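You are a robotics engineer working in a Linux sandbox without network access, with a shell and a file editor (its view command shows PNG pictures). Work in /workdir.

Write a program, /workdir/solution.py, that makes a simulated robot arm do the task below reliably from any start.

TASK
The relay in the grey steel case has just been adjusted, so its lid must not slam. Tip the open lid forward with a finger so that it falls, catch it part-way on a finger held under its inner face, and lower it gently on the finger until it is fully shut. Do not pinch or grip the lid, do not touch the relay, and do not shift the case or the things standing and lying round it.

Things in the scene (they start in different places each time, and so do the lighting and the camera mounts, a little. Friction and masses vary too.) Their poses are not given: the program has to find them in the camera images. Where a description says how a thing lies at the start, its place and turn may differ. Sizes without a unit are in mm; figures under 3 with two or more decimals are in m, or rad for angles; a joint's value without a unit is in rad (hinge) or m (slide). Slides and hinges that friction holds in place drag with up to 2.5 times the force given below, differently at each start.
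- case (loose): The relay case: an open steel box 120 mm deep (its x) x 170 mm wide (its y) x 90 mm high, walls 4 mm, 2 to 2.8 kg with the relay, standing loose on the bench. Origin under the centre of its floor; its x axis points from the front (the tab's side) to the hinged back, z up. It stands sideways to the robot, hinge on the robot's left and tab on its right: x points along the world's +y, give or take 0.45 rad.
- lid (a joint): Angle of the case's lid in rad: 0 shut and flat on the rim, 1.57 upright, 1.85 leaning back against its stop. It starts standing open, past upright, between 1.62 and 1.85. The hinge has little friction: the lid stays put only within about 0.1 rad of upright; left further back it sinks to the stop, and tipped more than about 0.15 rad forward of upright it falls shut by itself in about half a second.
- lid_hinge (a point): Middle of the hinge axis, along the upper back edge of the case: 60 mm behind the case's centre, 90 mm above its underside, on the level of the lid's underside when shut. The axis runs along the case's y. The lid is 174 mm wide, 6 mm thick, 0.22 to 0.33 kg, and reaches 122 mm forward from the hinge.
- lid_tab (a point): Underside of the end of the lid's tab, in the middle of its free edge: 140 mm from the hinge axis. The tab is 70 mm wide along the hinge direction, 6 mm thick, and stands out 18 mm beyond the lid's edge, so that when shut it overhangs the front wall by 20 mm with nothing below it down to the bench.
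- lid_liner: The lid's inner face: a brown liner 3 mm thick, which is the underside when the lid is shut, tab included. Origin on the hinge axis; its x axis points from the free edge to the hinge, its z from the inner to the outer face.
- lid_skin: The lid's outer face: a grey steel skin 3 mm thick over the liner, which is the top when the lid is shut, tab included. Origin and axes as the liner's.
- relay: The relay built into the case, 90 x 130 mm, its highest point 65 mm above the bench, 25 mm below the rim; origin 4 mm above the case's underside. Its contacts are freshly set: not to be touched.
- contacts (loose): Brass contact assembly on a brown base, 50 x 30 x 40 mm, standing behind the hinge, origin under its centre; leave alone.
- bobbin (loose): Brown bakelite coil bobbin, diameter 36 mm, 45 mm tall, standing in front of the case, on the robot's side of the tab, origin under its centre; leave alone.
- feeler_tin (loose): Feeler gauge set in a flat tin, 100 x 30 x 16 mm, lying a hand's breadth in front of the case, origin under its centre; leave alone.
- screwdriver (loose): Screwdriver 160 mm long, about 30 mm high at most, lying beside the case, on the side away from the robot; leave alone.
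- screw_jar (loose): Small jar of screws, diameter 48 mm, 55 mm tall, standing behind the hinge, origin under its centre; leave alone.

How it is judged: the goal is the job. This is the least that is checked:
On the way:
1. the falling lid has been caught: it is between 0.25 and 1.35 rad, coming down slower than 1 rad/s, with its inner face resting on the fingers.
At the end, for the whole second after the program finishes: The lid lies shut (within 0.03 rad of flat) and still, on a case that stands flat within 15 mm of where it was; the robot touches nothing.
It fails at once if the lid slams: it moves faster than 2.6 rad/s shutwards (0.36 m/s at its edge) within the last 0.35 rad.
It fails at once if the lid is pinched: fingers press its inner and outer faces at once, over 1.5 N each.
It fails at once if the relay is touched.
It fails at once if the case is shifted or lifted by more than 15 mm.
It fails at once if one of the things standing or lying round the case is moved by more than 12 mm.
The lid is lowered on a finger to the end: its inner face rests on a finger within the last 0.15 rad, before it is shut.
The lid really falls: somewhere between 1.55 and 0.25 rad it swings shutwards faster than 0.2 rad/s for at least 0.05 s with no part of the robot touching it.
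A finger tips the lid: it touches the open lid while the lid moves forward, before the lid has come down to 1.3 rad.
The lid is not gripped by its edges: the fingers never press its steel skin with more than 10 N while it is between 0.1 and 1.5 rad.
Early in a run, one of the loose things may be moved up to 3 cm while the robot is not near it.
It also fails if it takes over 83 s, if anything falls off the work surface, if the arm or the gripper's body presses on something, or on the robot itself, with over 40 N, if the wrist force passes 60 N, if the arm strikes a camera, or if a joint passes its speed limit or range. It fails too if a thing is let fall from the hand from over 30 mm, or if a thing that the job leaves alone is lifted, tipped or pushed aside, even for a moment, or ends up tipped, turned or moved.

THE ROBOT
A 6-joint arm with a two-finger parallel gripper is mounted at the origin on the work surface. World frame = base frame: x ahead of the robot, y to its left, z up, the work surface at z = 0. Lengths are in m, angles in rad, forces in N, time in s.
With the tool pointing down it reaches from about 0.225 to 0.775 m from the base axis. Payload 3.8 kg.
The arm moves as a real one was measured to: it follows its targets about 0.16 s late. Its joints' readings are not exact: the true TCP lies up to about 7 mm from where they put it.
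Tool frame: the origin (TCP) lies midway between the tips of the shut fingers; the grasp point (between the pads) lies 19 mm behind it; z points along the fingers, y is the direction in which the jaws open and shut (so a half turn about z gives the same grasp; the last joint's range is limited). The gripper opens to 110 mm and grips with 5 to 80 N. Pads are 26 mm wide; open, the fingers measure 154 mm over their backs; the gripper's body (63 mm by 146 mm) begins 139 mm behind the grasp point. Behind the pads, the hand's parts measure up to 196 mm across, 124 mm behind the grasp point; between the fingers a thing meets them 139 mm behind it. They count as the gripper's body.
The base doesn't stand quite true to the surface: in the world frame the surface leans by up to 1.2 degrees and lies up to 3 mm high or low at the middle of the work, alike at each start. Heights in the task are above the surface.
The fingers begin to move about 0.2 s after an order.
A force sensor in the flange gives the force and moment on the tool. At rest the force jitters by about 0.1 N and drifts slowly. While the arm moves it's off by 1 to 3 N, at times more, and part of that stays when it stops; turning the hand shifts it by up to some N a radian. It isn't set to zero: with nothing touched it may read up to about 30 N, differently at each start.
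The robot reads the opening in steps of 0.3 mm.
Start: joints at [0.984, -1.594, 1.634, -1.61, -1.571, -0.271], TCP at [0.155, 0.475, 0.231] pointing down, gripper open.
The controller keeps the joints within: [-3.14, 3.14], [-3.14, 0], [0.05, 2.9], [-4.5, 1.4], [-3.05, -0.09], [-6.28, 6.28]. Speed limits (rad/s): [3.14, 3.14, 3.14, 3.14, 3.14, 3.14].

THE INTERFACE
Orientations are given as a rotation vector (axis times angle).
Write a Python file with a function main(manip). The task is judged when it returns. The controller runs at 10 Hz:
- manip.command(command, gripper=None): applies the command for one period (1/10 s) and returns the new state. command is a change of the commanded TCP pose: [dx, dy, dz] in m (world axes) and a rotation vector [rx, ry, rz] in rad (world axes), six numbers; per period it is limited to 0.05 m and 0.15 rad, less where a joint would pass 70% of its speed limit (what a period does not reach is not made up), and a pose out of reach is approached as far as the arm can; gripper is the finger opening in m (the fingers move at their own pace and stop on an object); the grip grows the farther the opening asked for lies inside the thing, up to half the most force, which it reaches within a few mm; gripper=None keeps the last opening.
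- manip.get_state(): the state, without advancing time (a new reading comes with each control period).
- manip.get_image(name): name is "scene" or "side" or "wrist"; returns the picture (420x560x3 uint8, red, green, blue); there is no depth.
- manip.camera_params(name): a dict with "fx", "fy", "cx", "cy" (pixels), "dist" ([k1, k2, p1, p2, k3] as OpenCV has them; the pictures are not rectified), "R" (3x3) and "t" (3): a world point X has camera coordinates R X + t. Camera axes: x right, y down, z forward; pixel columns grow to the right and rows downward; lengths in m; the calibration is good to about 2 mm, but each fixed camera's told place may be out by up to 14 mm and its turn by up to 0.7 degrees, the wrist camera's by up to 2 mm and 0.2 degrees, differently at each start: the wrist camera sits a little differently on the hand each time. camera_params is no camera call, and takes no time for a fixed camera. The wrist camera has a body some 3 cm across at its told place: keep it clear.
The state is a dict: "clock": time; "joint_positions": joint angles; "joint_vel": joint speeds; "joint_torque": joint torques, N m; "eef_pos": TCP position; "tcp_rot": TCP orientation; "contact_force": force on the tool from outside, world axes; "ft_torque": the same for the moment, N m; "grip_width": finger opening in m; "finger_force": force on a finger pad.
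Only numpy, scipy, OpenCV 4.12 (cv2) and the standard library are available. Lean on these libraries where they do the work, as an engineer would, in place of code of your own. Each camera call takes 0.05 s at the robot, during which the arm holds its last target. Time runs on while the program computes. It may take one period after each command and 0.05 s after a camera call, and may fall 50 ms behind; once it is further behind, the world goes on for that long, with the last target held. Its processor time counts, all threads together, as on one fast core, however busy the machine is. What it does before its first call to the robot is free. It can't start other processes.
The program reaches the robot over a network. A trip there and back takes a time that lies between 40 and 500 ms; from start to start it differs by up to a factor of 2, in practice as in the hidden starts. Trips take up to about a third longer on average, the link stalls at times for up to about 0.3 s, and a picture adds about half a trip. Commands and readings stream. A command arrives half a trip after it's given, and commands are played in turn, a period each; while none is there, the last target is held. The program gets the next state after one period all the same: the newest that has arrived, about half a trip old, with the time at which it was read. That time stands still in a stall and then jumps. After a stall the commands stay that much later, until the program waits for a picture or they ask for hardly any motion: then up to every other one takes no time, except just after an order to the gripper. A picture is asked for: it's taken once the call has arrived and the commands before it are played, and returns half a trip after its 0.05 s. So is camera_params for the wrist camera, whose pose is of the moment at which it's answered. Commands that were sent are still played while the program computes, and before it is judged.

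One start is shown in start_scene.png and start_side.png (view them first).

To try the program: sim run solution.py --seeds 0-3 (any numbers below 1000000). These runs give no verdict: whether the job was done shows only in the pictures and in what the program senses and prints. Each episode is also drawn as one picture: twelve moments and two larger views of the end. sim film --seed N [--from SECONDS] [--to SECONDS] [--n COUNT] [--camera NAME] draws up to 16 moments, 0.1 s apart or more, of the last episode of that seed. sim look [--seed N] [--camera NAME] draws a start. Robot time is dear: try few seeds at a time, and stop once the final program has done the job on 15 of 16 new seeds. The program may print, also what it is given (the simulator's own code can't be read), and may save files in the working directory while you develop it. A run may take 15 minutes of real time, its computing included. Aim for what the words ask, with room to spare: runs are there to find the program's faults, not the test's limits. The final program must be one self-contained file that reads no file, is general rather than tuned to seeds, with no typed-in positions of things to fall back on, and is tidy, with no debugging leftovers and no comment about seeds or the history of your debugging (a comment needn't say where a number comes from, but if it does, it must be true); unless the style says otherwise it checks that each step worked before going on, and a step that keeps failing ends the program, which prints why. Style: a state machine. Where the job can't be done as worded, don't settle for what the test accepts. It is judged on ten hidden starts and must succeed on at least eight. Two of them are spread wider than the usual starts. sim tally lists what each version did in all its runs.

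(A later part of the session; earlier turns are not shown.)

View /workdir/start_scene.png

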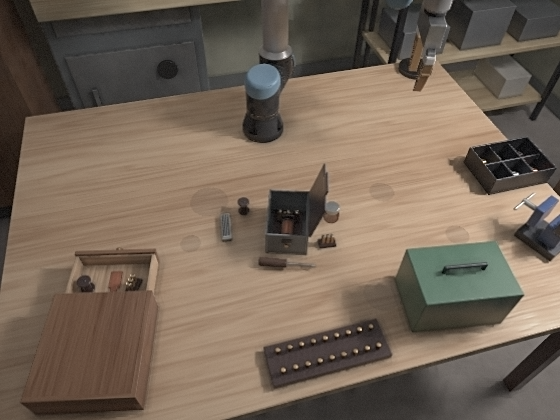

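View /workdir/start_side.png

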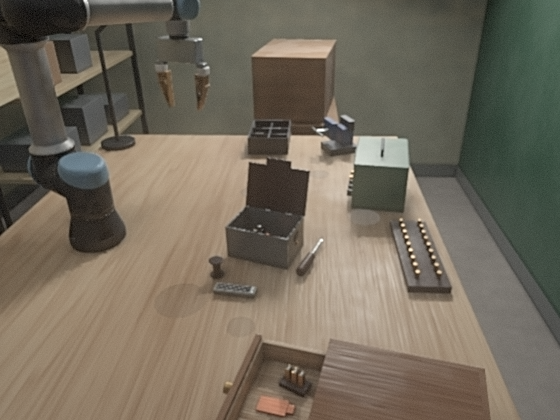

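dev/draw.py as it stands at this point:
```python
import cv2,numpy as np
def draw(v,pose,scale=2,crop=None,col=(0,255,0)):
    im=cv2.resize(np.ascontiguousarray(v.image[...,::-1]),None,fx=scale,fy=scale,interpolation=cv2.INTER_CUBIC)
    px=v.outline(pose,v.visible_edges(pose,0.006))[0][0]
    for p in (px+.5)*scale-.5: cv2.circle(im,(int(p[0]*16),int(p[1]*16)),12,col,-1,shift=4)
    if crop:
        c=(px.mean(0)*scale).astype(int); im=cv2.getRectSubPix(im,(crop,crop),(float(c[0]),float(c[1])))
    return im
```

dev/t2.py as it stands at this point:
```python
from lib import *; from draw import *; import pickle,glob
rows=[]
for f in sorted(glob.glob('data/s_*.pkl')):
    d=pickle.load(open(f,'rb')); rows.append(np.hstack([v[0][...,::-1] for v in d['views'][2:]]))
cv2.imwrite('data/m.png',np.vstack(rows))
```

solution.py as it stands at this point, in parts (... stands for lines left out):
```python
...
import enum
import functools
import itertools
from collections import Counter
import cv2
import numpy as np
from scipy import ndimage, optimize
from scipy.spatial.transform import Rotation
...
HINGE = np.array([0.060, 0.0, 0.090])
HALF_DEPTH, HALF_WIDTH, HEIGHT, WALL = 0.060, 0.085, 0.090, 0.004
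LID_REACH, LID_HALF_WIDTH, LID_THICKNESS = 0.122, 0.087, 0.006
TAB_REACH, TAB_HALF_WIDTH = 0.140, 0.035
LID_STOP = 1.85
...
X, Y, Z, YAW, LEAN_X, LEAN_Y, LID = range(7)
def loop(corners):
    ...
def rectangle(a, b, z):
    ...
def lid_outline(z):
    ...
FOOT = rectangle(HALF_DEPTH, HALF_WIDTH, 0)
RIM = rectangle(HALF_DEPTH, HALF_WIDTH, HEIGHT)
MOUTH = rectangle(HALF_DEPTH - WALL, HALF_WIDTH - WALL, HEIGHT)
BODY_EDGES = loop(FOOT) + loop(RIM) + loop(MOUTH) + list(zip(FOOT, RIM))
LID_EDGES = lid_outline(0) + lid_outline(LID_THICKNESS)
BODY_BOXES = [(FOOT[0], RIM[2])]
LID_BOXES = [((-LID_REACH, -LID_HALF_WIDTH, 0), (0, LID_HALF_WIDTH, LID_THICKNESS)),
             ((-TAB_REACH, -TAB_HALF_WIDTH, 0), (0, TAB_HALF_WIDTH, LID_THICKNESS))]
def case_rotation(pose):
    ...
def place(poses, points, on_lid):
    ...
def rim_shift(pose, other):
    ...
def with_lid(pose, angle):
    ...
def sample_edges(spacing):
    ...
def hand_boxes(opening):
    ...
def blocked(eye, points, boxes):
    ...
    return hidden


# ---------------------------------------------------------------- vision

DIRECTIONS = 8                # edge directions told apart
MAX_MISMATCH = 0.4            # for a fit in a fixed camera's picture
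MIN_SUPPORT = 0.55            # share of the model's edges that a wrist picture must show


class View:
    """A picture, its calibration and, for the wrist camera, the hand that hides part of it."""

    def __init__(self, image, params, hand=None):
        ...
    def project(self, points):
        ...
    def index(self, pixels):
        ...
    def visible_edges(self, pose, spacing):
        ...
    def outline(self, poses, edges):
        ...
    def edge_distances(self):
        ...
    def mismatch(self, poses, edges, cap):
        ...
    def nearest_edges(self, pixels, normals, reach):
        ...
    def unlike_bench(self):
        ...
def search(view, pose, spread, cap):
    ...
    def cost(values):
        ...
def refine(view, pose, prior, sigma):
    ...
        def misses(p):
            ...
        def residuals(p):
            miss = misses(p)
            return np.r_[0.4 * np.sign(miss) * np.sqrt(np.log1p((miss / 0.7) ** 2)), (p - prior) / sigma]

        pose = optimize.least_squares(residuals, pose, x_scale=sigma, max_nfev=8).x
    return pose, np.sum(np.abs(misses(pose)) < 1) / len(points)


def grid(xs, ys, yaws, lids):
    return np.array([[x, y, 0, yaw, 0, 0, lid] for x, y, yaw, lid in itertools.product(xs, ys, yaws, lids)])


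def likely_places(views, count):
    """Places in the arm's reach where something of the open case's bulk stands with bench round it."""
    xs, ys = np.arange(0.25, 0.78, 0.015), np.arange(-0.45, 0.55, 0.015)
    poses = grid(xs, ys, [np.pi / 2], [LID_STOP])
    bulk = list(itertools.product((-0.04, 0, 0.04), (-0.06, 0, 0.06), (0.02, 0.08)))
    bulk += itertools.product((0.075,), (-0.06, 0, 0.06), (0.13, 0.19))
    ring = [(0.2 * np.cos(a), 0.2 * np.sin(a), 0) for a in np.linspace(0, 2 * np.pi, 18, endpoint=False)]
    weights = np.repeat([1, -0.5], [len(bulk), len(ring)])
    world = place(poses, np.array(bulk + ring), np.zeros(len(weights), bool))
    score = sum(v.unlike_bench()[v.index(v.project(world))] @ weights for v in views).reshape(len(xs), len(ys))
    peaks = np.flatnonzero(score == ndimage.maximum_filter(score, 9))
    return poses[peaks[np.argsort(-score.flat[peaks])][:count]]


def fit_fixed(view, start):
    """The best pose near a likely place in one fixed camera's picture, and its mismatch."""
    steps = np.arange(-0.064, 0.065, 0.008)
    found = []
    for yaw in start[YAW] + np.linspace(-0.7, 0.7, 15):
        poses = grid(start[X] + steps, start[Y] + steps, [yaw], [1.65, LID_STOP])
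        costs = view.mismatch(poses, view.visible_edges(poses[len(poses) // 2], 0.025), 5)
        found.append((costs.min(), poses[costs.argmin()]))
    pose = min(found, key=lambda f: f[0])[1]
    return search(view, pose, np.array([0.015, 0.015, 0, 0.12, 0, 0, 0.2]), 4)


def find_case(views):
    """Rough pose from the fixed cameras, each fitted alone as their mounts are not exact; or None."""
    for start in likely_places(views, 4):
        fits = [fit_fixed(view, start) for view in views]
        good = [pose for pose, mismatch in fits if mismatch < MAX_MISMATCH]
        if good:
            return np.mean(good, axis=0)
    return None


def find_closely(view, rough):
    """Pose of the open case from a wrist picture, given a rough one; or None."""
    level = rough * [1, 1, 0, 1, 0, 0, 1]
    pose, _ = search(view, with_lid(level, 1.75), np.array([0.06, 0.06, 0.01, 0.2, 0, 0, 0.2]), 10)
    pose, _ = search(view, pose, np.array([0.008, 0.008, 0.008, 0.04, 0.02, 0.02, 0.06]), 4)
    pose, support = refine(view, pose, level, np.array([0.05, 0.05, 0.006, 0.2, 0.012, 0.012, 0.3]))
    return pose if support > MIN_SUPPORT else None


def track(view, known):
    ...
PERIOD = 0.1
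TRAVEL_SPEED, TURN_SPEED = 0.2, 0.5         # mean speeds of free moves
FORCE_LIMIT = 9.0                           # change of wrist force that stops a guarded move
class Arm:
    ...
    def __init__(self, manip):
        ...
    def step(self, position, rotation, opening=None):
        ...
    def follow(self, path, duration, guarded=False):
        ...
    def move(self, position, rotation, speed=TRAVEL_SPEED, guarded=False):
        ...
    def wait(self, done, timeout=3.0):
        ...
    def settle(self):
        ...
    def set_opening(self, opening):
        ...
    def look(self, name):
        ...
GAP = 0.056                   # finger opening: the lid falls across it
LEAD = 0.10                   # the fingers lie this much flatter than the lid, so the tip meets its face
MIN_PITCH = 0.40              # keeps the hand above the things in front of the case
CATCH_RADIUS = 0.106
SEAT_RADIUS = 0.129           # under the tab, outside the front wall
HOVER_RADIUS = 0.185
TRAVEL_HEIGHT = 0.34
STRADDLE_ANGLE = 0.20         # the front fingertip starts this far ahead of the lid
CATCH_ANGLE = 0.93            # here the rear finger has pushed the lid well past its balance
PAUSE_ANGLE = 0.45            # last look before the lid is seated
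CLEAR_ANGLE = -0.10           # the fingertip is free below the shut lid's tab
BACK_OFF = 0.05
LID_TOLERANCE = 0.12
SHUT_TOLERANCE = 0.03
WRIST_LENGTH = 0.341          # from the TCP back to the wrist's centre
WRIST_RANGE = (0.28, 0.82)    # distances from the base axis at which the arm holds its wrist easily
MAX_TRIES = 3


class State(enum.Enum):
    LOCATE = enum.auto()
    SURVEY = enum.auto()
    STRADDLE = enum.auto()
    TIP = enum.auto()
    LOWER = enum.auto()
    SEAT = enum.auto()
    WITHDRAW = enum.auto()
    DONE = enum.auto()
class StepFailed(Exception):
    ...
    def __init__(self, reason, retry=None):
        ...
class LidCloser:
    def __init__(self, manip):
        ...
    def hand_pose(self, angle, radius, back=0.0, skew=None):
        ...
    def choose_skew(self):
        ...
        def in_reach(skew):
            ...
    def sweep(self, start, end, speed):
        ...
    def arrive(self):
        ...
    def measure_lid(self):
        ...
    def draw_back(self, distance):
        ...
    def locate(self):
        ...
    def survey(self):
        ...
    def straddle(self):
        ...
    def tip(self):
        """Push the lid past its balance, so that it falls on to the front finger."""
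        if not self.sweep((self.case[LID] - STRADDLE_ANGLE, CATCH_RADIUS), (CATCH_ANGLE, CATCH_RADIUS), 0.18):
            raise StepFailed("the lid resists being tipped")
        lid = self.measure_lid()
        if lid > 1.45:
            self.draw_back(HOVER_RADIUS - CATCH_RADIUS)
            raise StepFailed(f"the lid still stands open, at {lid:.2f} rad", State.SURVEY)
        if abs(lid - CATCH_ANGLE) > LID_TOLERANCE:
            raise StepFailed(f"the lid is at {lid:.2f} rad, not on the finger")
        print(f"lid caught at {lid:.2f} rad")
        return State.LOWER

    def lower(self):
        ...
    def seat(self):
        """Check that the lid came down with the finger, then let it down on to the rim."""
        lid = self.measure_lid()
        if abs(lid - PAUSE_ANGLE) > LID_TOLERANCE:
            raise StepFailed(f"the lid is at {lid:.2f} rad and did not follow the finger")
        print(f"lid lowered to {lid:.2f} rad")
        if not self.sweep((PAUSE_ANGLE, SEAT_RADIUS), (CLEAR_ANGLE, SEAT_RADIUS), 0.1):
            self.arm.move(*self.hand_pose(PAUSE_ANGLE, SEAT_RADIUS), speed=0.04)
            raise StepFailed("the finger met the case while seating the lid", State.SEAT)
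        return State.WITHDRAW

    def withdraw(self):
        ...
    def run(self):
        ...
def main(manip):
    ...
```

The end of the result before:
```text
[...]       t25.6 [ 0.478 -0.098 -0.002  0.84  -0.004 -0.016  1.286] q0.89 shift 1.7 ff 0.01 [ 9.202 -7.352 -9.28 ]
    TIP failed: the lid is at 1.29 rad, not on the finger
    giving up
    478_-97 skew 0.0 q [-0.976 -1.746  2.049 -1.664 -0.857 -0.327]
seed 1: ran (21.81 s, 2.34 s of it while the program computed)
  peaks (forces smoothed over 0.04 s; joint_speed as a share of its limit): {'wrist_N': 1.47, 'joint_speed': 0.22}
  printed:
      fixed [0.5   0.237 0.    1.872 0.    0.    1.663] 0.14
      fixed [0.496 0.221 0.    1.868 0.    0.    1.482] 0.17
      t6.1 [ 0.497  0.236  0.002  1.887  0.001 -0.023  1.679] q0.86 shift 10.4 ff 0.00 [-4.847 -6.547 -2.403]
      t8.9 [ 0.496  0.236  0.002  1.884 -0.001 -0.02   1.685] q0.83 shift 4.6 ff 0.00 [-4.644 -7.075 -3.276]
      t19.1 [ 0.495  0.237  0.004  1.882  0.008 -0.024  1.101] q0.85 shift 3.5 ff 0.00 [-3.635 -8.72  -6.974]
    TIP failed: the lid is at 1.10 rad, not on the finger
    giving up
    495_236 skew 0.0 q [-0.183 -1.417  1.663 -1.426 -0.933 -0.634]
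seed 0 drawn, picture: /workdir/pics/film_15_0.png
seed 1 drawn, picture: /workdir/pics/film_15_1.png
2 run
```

```bash
cd /workdir; cat > dev/show.py <<'E'
import sys; sys.path.insert(0,'/workdir')
from solution import *; from draw import *; import pickle,glob
rows=[]
for k in sys.argv[1:]:
    d=pickle.load(open(f'data/r_{k}.pkl','rb'))
    r=[draw(View(*x['v']),x['pose'],2)[100:700,260:860] for x in d['views'] if 'pose' in x][-4:]
    r+=[np.zeros_like(r[0])]*(4-len(r)); rows.append(np.hstack(r))
cv2.imwrite('data/m.png',np.vstack(rows))
E
python3 dev/show.py 478_-97 495_236; sim film --seed 1 --from 14 --to 20 --n 16 --camera wrist
```

View /workdir/data/m.png

```text
picture: /workdir/pics/part_0_1.png
```

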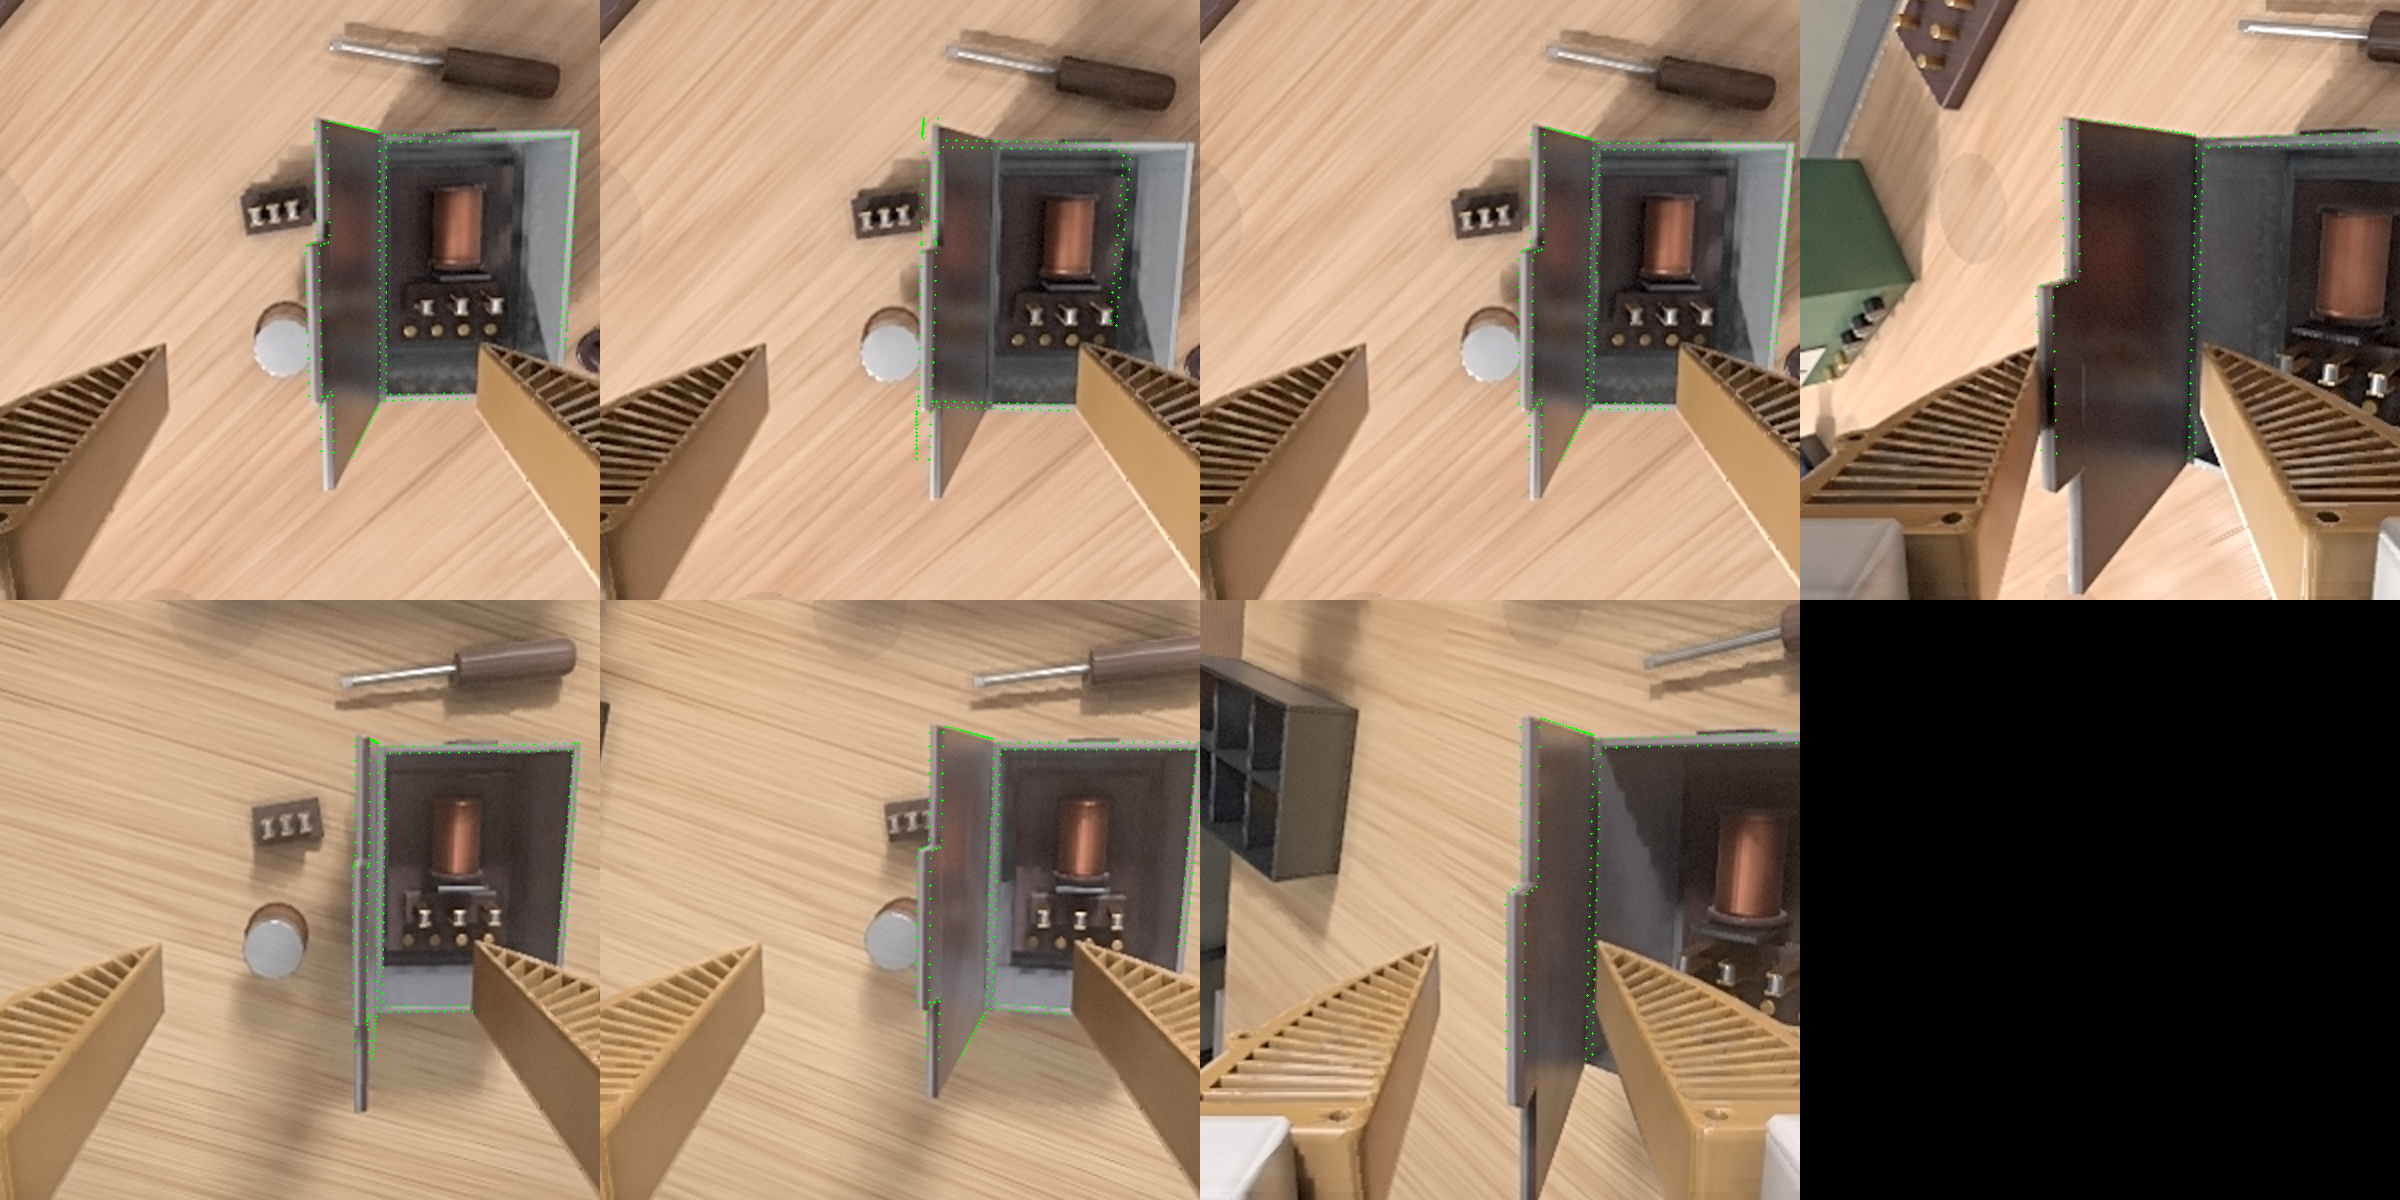

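View /workdir/pics/part_0_1.png

```bash
cd /workdir; sim film --seed 1 --from 18 --to 22 --n 16 --camera wrist;  sim film --seed 0 --from 22 --to 28.1 --n 16 --camera wrist; python3 -c "
import pickle,numpy as np
np.set_printoptions(precision=2,suppress=True,linewidth=200)
for k in ['478_-97','495_236']:
  d=pickle.load(open(f'data/r_{k}.pkl','rb'))
  for p,r,s in d['log'][-60:]: print(round(s['clock'],2),s['contact_force'],round(s['finger_force'],2),round(s['grip_width'],4),(s['eef_pos']-p)*1000)
"
```

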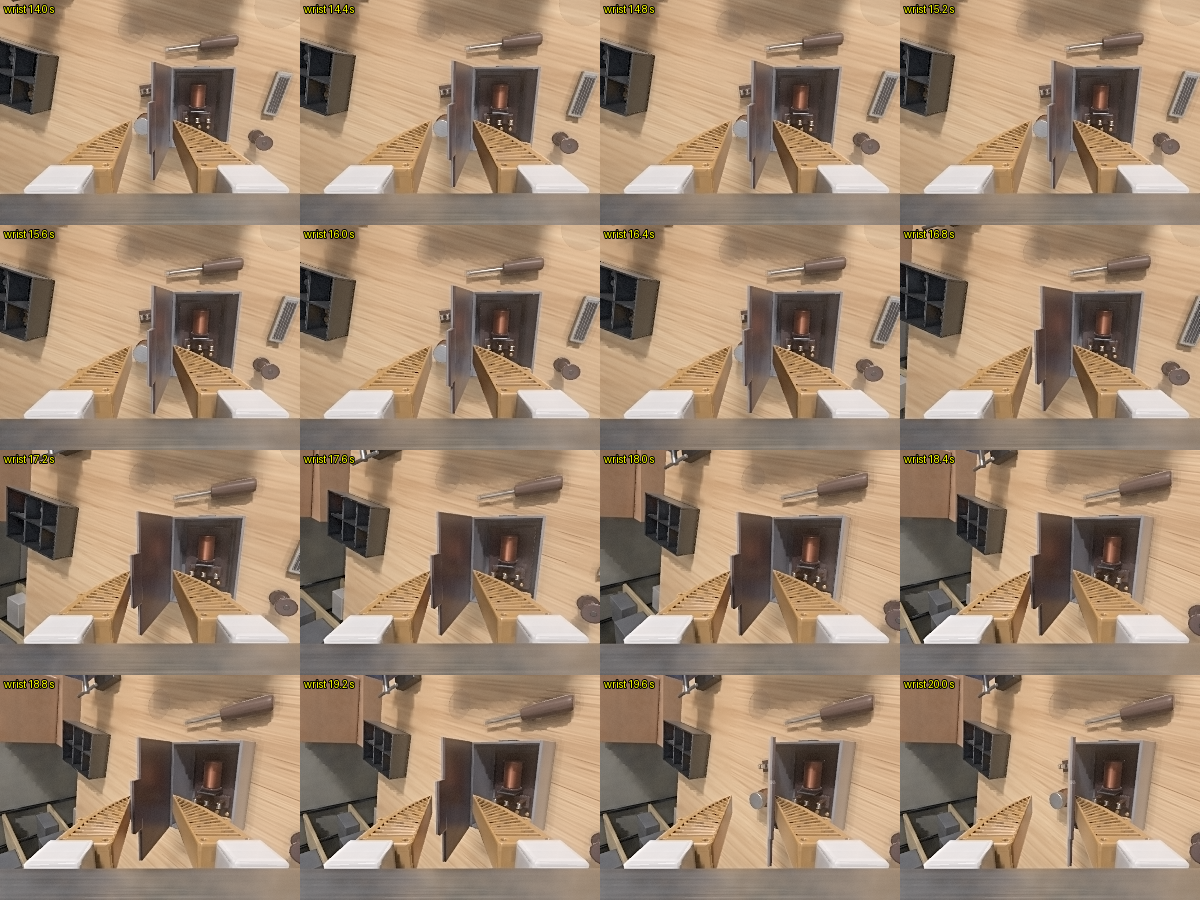

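```text
picture: /workdir/pics/part_1_1.png
picture: /workdir/pics/part_2_0.png
19.65 [ 8.76 -6.91 -9.  ] 0.0 0.056 [-0.35 -0.22 13.25]
19.73 [ 8.65 -7.51 -9.3 ] 0.0 0.056 [-0.27 -0.16 10.02]
19.82 [  8.49  -7.93 -10.08] 0.0 0.056 [-0.18 -0.1   6.38]
19.98 [ 8.69 -7.77 -9.39] 0.0 0.056 [-0.09 -0.03  2.28]
20.08 [ 8.72 -6.81 -9.78] 0.0 0.056 [-0.05  0.    0.88]
20.15 [ 9.12 -7.26 -9.35] 0.0 0.056 [-0.04  0.01  0.39]
20.28 [ 8.62 -7.43 -9.48] 0.0 0.056 [-0.02  0.01  0.07]
20.38 [ 8.91 -7.26 -9.51] 0.0 0.056 [-0.    0.01  0.03]
20.48 [ 8.96 -7.32 -9.68] 0.0 0.056 [-0.    0.01  0.  ]
20.49 [ 8.76 -7.36 -9.74] 0.0 0.056 [-0.    0.01  0.  ]
20.58 [ 8.9  -7.14 -9.52] 0.0 0.056 [-0.01  0.    0.  ]
20.75 [ 9.12 -7.38 -9.48] 0.0 0.056 [0.   0.01 0.01]
20.85 [ 8.86 -7.42 -9.43] 0.0 0.056 [ 0.08  0.1  -0.03]
20.97 [ 8.98 -7.31 -9.68] 0.0 0.056 [ 0.31  0.35 -0.15]
21.07 [ 9.1  -7.23 -9.79] 0.0 0.056 [ 0.69  0.78 -0.34]
21.18 [ 8.77 -7.31 -9.49] 0.0 0.056 [ 1.24  1.38 -0.59]
21.27 [ 9.07 -7.13 -9.53] 0.0 0.056 [ 1.92  2.09 -0.9 ]
21.36 [ 9.   -7.12 -9.21] 0.0 0.056 [ 2.68  2.98 -1.23]
21.43 [ 9.44 -6.72 -9.63] 0.0 0.056 [ 3.54  3.94 -1.59]
21.52 [  8.93  -6.5  -10.03] 0.0 0.056 [ 4.35  4.85 -1.89]
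21.6 [  9.53  -7.25 -10.05] 0.0 0.056 [ 5.28  5.89 -2.2 ]
21.78 [ 9.66 -6.52 -9.86] 0.0 0.056 [ 5.58  6.22 -2.19]
21.85 [ 9.74 -7.07 -9.27] 0.0 0.056 [ 6.54  7.36 -2.48]
21.93 [ 9.19 -7.   -8.96] 0.0 0.056 [ 7.53  8.41 -2.61]
22.02 [ 8.88 -7.09 -9.71] 0.0 0.056 [ 8.22  9.17 -2.61]
22.15 [  9.02  -7.06 -10.23] 0.0 0.056 [ 8.56  9.55 -2.43]
22.15 [  9.02  -7.06 -10.23] 0.0 0.056 [10.44 11.65 -2.75]
22.38 [ 9.31 -6.55 -9.75] 0.0 0.056 [ 9.11 10.18 -1.93]
22.48 [ 8.59 -7.51 -9.57] 0.0 0.056 [ 9.51 10.64 -1.67]
22.57 [  9.49  -6.63 -10.02] 0.3 0.056 [10.27 11.5  -1.46]
22.61 [  8.78  -6.85 -10.01] 0.28 0.056 [11.91 13.34 -1.37]
22.77 [ 9.4  -6.38 -9.4 ] 0.27 0.056 [11.41 12.86 -0.83]
22.88 [ 9.67 -5.74 -9.85] 0.25 0.056 [11.28 12.76 -0.36]
22.97 [ 8.87 -7.56 -9.92] 0.25 0.056 [11.7  13.23  0.06]
23.03 [ 8.87 -7.08 -9.75] 0.25 0.056 [12.39 14.02  0.5 ]
23.17 [  8.97  -5.94 -10.35] 0.24 0.056 [11.64 13.22  1.01]
23.27 [ 8.72 -6.52 -9.92] 0.23 0.056 [11.51 13.07  1.46]
23.38 [ 9.1  -6.35 -9.42] 0.22 0.056 [11.1  12.65  1.86]
23.48 [ 9.29 -6.66 -9.46] 0.2 0.056 [10.81 12.32  2.25]
23.54 [ 9.7  -6.46 -9.34] 0.19 0.056 [11.13 12.67  2.68]
23.68 [ 7.64 -6.55 -8.58] 0.17 0.056 [ 9.85 11.26  2.81]
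23.75 [ 8.63 -6.35 -9.49] 0.16 0.056 [10.02 11.44  3.17]
23.85 [ 9.64 -6.5  -9.38] 0.15 0.056 [ 9.45 10.8   3.33]
23.98 [ 8.89 -7.19 -9.76] 0.13 0.056 [8.39 9.6  3.27]
24.06 [  9.13  -7.04 -10.21] 0.11 0.056 [8.03 9.18 3.37]
24.06 [  9.13  -7.04 -10.21] 0.11 0.056 [ 8.99 10.26  3.88]
24.06 [  9.13  -7.04 -10.21] 0.11 0.056 [ 9.8  11.17  4.33]
24.32 [ 9.11 -7.59 -7.9 ] 0.08 0.056 [6.29 7.21 3.12]
24.43 [ 8.91 -7.71 -8.44] 0.07 0.056 [5.36 6.14 2.78]
24.57 [ 9.28 -6.06 -8.46] 0.06 0.056 [4.48 5.08 2.43]
24.68 [ 8.35 -6.33 -8.49] 0.05 0.056 [3.61 4.12 2.03]
24.78 [ 8.21 -6.51 -8.86] 0.04 0.056 [2.76 3.17 1.57]
24.88 [ 8.63 -6.95 -8.85] 0.03 0.056 [1.95 2.25 1.12]
24.96 [ 8.69 -7.02 -9.13] 0.03 0.056 [1.43 1.66 0.83]
25.06 [ 9.19 -7.56 -8.94] 0.02 0.056 [0.88 1.01 0.5 ]
25.12 [ 9.11 -7.5  -9.2 ] 0.02 0.056 [0.61 0.72 0.35]
25.27 [ 8.94 -7.32 -9.03] 0.01 0.056 [0.16 0.19 0.09]
25.37 [ 8.88 -7.12 -9.1 ] 0.01 0.056 [0.05 0.07 0.02]
25.47 [ 9.23 -7.14 -9.05] 0.01 0.056 [0.02 0.01 0.01]
25.57 [ 9.2  -7.35 -9.28] 0.01 0.056 [0.   0.02 0.01]
13.16 [-4.93 -7.66 -3.05] 0.0 0.056 [ 1.31 -5.95 33.54]
13.26 [-3.7  -6.6  -3.27] 0.0 0.056 [ 1.37 -6.2  34.93]
13.36 [-3.76 -7.6  -2.88] 0.0 0.056 [ 1.4  -6.29 35.44]
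13.46 [-3.9  -7.12 -2.71] 0.0 0.056 [ 1.39 -6.24 35.1 ]
13.56 [-3.98 -7.53 -3.07] 0.0 0.056 [ 1.33 -6.01 33.88]
13.56 [-3.98 -7.53 -3.07] 0.0 0.056 [ 1.48 -6.72 37.84]
13.64 [-4.   -7.47 -3.73] 0.0 0.056 [ 1.41 -6.4  36.02]
13.84 [-4.23 -7.16 -4.09] 0.0 0.056 [ 1.04 -4.69 26.41]
13.92 [-4.56 -7.04 -3.72] 0.0 0.056 [ 0.92 -4.18 23.56]
14.02 [-3.86 -7.59 -3.6 ] 0.0 0.056 [ 0.73 -3.32 18.67]
14.16 [-4.03 -6.94 -2.7 ] 0.0 0.056 [ 0.46 -2.12 11.95]
14.22 [-3.82 -7.05 -2.89] 0.0 0.056 [ 0.35 -1.64  9.22]
14.32 [-4.59 -7.21 -3.24] 0.0 0.056 [ 0.24 -1.02  5.8 ]
14.43 [-4.16 -7.32 -3.91] 0.0 0.056 [ 0.1  -0.56  3.1 ]
14.56 [-4.34 -6.77 -3.71] 0.0 0.056 [ 0.01 -0.18  0.93]
14.66 [-4.24 -6.9  -3.68] 0.0 0.056 [-0.02 -0.06  0.28]
14.7 [-3.83 -6.89 -3.43] 0.0 0.056 [-0.01 -0.04  0.16]
14.8 [-4.24 -6.88 -3.48] 0.0 0.056 [-0.01 -0.01  0.05]
14.94 [-4.3  -6.83 -3.37] 0.0 0.056 [-0.   -0.    0.01]
15.03 [-4.1  -7.14 -3.42] 0.0 0.056 [ 0.01 -0.01  0.  ]
15.12 [-4.18 -7.   -3.2 ] 0.0 0.056 [ 0. -0.  0.]
15.22 [-4.13 -6.93 -3.26] 0.0 0.056 [ 0.   -0.01  0.  ]
15.33 [-4.22 -6.98 -3.48] 0.0 0.056 [-0.05  0.15 -0.02]
15.43 [-4.06 -7.03 -3.1 ] 0.0 0.056 [-0.19  0.6  -0.1 ]
15.53 [-4.15 -6.97 -3.52] 0.0 0.056 [-0.43  1.34 -0.23]
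15.66 [-4.05 -6.95 -3.32] 0.0 0.056 [-0.77  2.38 -0.4 ]
15.76 [-4.27 -6.78 -3.48] 0.0 0.056 [-1.15  3.62 -0.59]
15.84 [-4.41 -7.06 -3.56] 0.0 0.056 [-1.65  5.15 -0.78]
15.93 [-4.77 -6.75 -3.32] 0.0 0.056 [-2.17  6.73 -0.95]
16.03 [-5.51 -7.44 -3.3 ] 0.0 0.056 [-2.68  8.22 -1.08]
16.15 [-4.15 -7.87 -3.62] 0.0 0.056 [-3.09  9.57 -1.12]
16.26 [-4.62 -6.96 -3.37] 0.0 0.056 [-3.65 11.3  -1.12]
16.36 [-4.53 -7.29 -3.78] 0.0 0.056 [-4.16 12.8  -1.04]
16.41 [-4.36 -7.52 -3.51] 0.0 0.056 [-4.82 14.83 -0.95]
16.51 [-4.73 -7.62 -4.11] 0.0 0.056 [-5.22 16.03 -0.69]
16.62 [-4.11 -6.61 -3.58] 0.0 0.056 [-5.51 16.87 -0.32]
16.76 [-4.08 -7.43 -4.19] 0.0 0.056 [-5.48 16.72  0.15]
16.86 [-3.83 -6.71 -4.67] 0.0 0.056 [-5.66 17.25  0.62]
16.96 [-4.17 -7.56 -3.92] 0.0 0.056 [-5.81 17.61  1.1 ]
17.06 [-4.4  -7.29 -4.67] 0.16 0.056 [-5.9  17.8   1.59]
17.16 [-4.18 -6.57 -4.34] 0.17 0.056 [-5.92 17.76  2.07]
17.26 [-4.75 -8.   -5.17] 0.15 0.056 [-5.86 17.54  2.52]
17.36 [-3.7  -7.79 -6.02] 0.15 0.056 [-5.74 17.11  2.94]
17.46 [-3.99 -7.43 -4.58] 0.14 0.056 [-5.56 16.53  3.29]
17.52 [-3.95 -7.85 -5.58] 0.14 0.056 [-5.71 16.98  3.74]
17.64 [-4.69 -7.53 -5.94] 0.12 0.056 [-5.17 15.31  3.81]
17.72 [-3.93 -6.75 -5.98] 0.11 0.056 [-5.04 14.92  4.04]
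17.84 [-3.77 -7.16 -5.45] 0.1 0.056 [-4.4  12.99  3.86]
17.94 [-4.17 -7.77 -6.03] 0.08 0.056 [-3.95 11.66  3.71]
18.06 [-3.56 -7.77 -6.32] 0.07 0.056 [-3.33  9.83  3.34]
18.16 [-3.92 -8.43 -5.9 ] 0.06 0.056 [-2.83  8.34  2.95]
18.26 [-3.24 -8.28 -6.31] 0.04 0.056 [-2.32  6.79  2.49]
18.35 [-3.88 -7.95 -6.1 ] 0.03 0.056 [-1.8   5.31  2.01]
18.45 [-4.88 -8.01 -6.56] 0.02 0.056 [-1.29  3.78  1.45]
18.45 [-4.88 -8.01 -6.56] 0.02 0.056 [-1.29  3.78  1.45]
18.54 [-4.22 -8.03 -6.55] 0.02 0.056 [-0.88  2.59  1.01]
18.75 [-3.44 -8.63 -6.89] 0.0 0.056 [-0.25  0.74  0.28]
18.83 [-3.96 -8.23 -7.  ] 0.0 0.056 [-0.11  0.33  0.12]
18.96 [-3.33 -8.92 -6.97] 0.0 0.056 [-0.02  0.07  0.01]
19.06 [-3.63 -8.72 -6.97] 0.0 0.056 [0.01 0.01 0.01]
```

```bash
cd /workdir; python3 - <<'E'
s=open('solution.py').read()
a=s.index('def fit_fixed'); b=s.index('def find_case')
s=s[:a]+'''def scan(view, start, steps, turns, lids, cap):
    """The best match on a grid of places, turns and lid angles round a start pose."""
    found = []
    for turn, lid in itertools.product(turns, lids):
        poses = grid(start[X] + steps, start[Y] + steps, start[YAW] + turn, lid)
        costs = view.mismatch(poses, view.visible_edges(poses.mean(0), 0.02), cap)
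        found.append((costs.min(), poses[costs.argmin()]))
    return min(found, key=lambda f: f[0])[1]


def fit_fixed(view, start):
    """The best pose near a likely place in one fixed camera's picture, and its mismatch."""
    pose = scan(view, start, np.linspace(-0.064, 0.064, 17), np.linspace(-1, 1, 21), (1.65, LID_STOP), 5)
    return search(view, pose, np.array([0.015, 0.015, 0, 0.12, 0, 0, 0.2]), 4)


'''+s[b:]
s=s.replace('''def grid(xs, ys, yaws, lids):
    return np.array([[x, y, 0, yaw, 0, 0, lid] for x, y, yaw, lid in itertools.product(xs, ys, yaws, lids)])''','''def grid(xs, ys, yaw, lid):
    return np.array([[x, y, 0, yaw, 0, 0, lid] for x, y in itertools.product(xs, ys)])''')
s=s.replace("grid(xs, ys, [np.pi / 2], [LID_STOP])","grid(xs, ys, np.pi / 2, LID_STOP)")
s=s.replace('''    pose, _ = search(view, with_lid(level, 1.75), np.array([0.06, 0.06, 0.01, 0.2, 0, 0, 0.2]), 10)
    pose, _ = search(view, pose, np.array([0.008, 0.008, 0.008, 0.04, 0.02, 0.02, 0.06]), 4)
''','''    pose = scan(view, level, np.linspace(-0.06, 0.06, 25), np.linspace(-0.14, 0.14, 5), np.linspace(1.6, LID_STOP, 6), 8)
    pose, _ = search(view, pose, np.array([0.008, 0.008, 0.01, 0.06, 0.02, 0.02, 0.06]), 4)
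''')
s=s.replace("MIN_SUPPORT = 0.55 ","MIN_SUPPORT = 0.6  ")
s=s.replace("CATCH_ANGLE = 0.93            # here the rear finger has pushed the lid well past its balance","CATCH_ANGLE = 0.70            # here the rear finger has pushed even a stiff lid past its balance")
s=s.replace("LID_TOLERANCE = 0.12\n","LID_TOLERANCE = 0.12\nCARRY_FORCE = 0.15            # least force of the lid on the finger that carries it\n")
s=s.replace('''        lid = self.measure_lid()
        if lid > 1.45:''','''        self.arm.wait(lambda: self.arm.state["finger_force"] > CARRY_FORCE)
        lid = self.measure_lid()
        if lid > 1.45:''')
open('solution.py','w').write(s)
E
cat > dev/t4.py <<'E'
import sys; sys.path.insert(0,'/workdir')
from solution import *; import pickle,glob,time
np.set_printoptions(precision=3,suppress=True,linewidth=200)
V=[]
for f in sorted(glob.glob('data/s_*.pkl')):
    d=pickle.load(open(f,'rb')); V.append((View(*d['views'][2]),d['pose']))
for f in sorted(glob.glob('data/r_*.pkl')):
    d=pickle.load(open(f,'rb')); w=[x for x in d['views'] if 'pose' in x and x['v'][2][2]>.1]
    V+=[(View(*x['v']),w[-1]['pose']) for x in w[:int(sys.argv[1])]]
rng=np.random.default_rng(0)
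for v,p in V:
    t=time.time(); ref=find_closely(v,p); t=time.time()-t; o=[]
    for i in range(4):
        r=find_closely(v,p+rng.uniform(-1,1,7)*[.035,.035,0,.1,0,0,0]); o.append(None if r is None or ref is None else (round(float(rim_shift(r,ref))*1000,1),round(float(r[6]-ref[6]),2)))
    print(ref,round(t,2),o)
E
OMP_NUM_THREADS=1 python3 dev/t4.py 4
```

```text
[ 0.474  0.119 -0.     1.242 -0.008 -0.009  1.837] 0.94 [(0.0, 0.0), (0.0, 0.0), (0.0, -0.0), (0.0, 0.0)]
[ 0.541  0.173  0.002  1.904  0.002 -0.015  1.816] 0.91 [(0.1, 0.0), (0.1, 0.0), (0.0, 0.0), (0.0, 0.0)]
[ 0.555 -0.159 -0.     1.466 -0.003 -0.014  1.843] 0.87 [(0.1, 0.0), (0.0, 0.0), (0.0, 0.0), (0.1, 0.0)]
[ 0.622 -0.114 -0.     1.49  -0.006 -0.01   1.776] 0.89 [(0.0, 0.0), (0.0, -0.0), (0.0, 0.0), (0.0, 0.0)]
[ 0.478 -0.099 -0.003  0.839 -0.007 -0.003  1.837] 0.88 [(0.0, -0.0), (0.0, -0.0), (0.0, 0.0), (0.0, -0.0)]
[ 0.478 -0.099 -0.003  0.839 -0.006 -0.004  1.838] 0.91 [(0.1, -0.0), (0.1, -0.0), (0.1, -0.0), (0.1, -0.0)]
[ 0.478 -0.099 -0.003  0.84  -0.007 -0.004  1.838] 0.81 [(0.0, -0.0), (0.0, 0.0), (0.0, 0.0), (0.0, -0.0)]
[ 0.478 -0.099 -0.002  0.84  -0.007 -0.004  1.838] 0.84 [(0.0, -0.0), (0.0, -0.0), (0.0, -0.0), (0.0, -0.0)]
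[ 0.497  0.236  0.002  1.887  0.001 -0.023  1.678] 0.84 [(0.0, 0.0), (0.1, -0.0), (0.1, 0.0), (0.0, 0.0)]
[ 0.496  0.236  0.002  1.884 -0.001 -0.02   1.685] 0.94 [(0.0, -0.0), (0.0, -0.0), (0.1, -0.0), (0.0, -0.0)]
```

```bash
cd /workdir; cat solution.py dev/hook.py > dev/dbg.py; sim run dev/dbg.py --seeds 0-1
```

```text
seed 0: ran (39.6 s, 3.36 s of it while the program computed)
  peaks (forces smoothed over 0.04 s; joint_speed as a share of its limit): {'wrist_N': 2.2, 'joint_speed': 0.22}
  printed:
      fixed [ 0.462 -0.09   0.     0.833  0.     0.     1.818] 0.15
      fixed [ 0.475 -0.107  0.     0.794  0.     0.     1.813] 0.22
      t8.0 [ 0.478 -0.099 -0.003  0.839 -0.006 -0.004  1.839] q0.89 shift 11.6 ff 0.00 [ 8.993 -7.598 -9.844]
      t10.7 [ 0.478 -0.099 -0.003  0.84  -0.007 -0.005  1.839] q0.86 shift 3.4 ff 0.00 [ 8.927 -7.401 -9.598]
      t22.6 [ 0.477 -0.098 -0.002  0.839 -0.008 -0.009  0.69 ] q0.80 shift 1.9 ff 0.43 [ 8.408 -6.589 -9.608]
    lid caught at 0.69 rad
      t26.3 [ 0.477 -0.097 -0.003  0.838 -0.008 -0.01   0.446] q0.86 shift 1.6 ff 0.46 [ 9.42  -7.225 -9.785]
    lid lowered to 0.45 rad
      t34.0 [ 0.477 -0.096 -0.003  0.832 -0.008 -0.011 -0.001] q0.97 shift 1.4 ff 0.00 [ 8.932 -7.795 -7.891]
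      t37.1 [ 0.477 -0.096 -0.003  0.832 -0.008 -0.011 -0.002] q0.99 shift 0.4 ff 0.00 [ 9.363 -7.378 -8.328]
    lid shut, at -0.002 rad
    476_-96 skew 0.0 q [-1.425 -1.405  2.089 -1.27  -0.778 -1.142]
seed 1: ran (37.92 s, 3.17 s of it while the program computed)
  peaks (forces smoothed over 0.04 s; joint_speed as a share of its limit): {'wrist_N': 2.06, 'joint_speed': 0.22}
  printed:
      fixed [0.5   0.237 0.    1.872 0.    0.    1.663] 0.14
      fixed [0.496 0.221 0.    1.868 0.    0.    1.482] 0.17
      t6.1 [ 0.496  0.236  0.002  1.886  0.001 -0.022  1.678] q0.85 shift 10.3 ff 0.00 [-4.85  -6.558 -2.409]
      t9.1 [ 0.496  0.236  0.002  1.883 -0.    -0.02   1.686] q0.82 shift 4.6 ff 0.00 [-4.47  -7.136 -3.689]
      t20.6 [ 0.494  0.239 -0.001  1.88   0.001 -0.023  0.71 ] q0.99 shift 5.4 ff 0.40 [-4.29  -8.235 -9.737]
    lid caught at 0.71 rad
      t24.3 [ 0.494  0.239  0.001  1.876  0.004 -0.027  0.439] q0.86 shift 3.1 ff 0.43 [ -4.44   -6.936 -10.544]
    lid lowered to 0.44 rad
      t31.9 [ 0.492  0.24   0.003  1.878  0.004 -0.028 -0.014] q0.88 shift 2.8 ff 0.00 [-4.984 -7.547 -9.377]
      t35.1 [ 0.493  0.237  0.003  1.878  0.006 -0.026 -0.004] q0.81 shift 3.7 ff 0.00 [-3.942 -7.275 -9.442]
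    lid shut, at -0.004 rad
    492_236 skew 0.0 q [-0.47  -1.027  1.514 -1.041 -0.844 -1.21 ]
seed 0 drawn, picture: /workdir/pics/film_17_0.png
seed 1 drawn, picture: /workdir/pics/film_17_1.png
2 run
```

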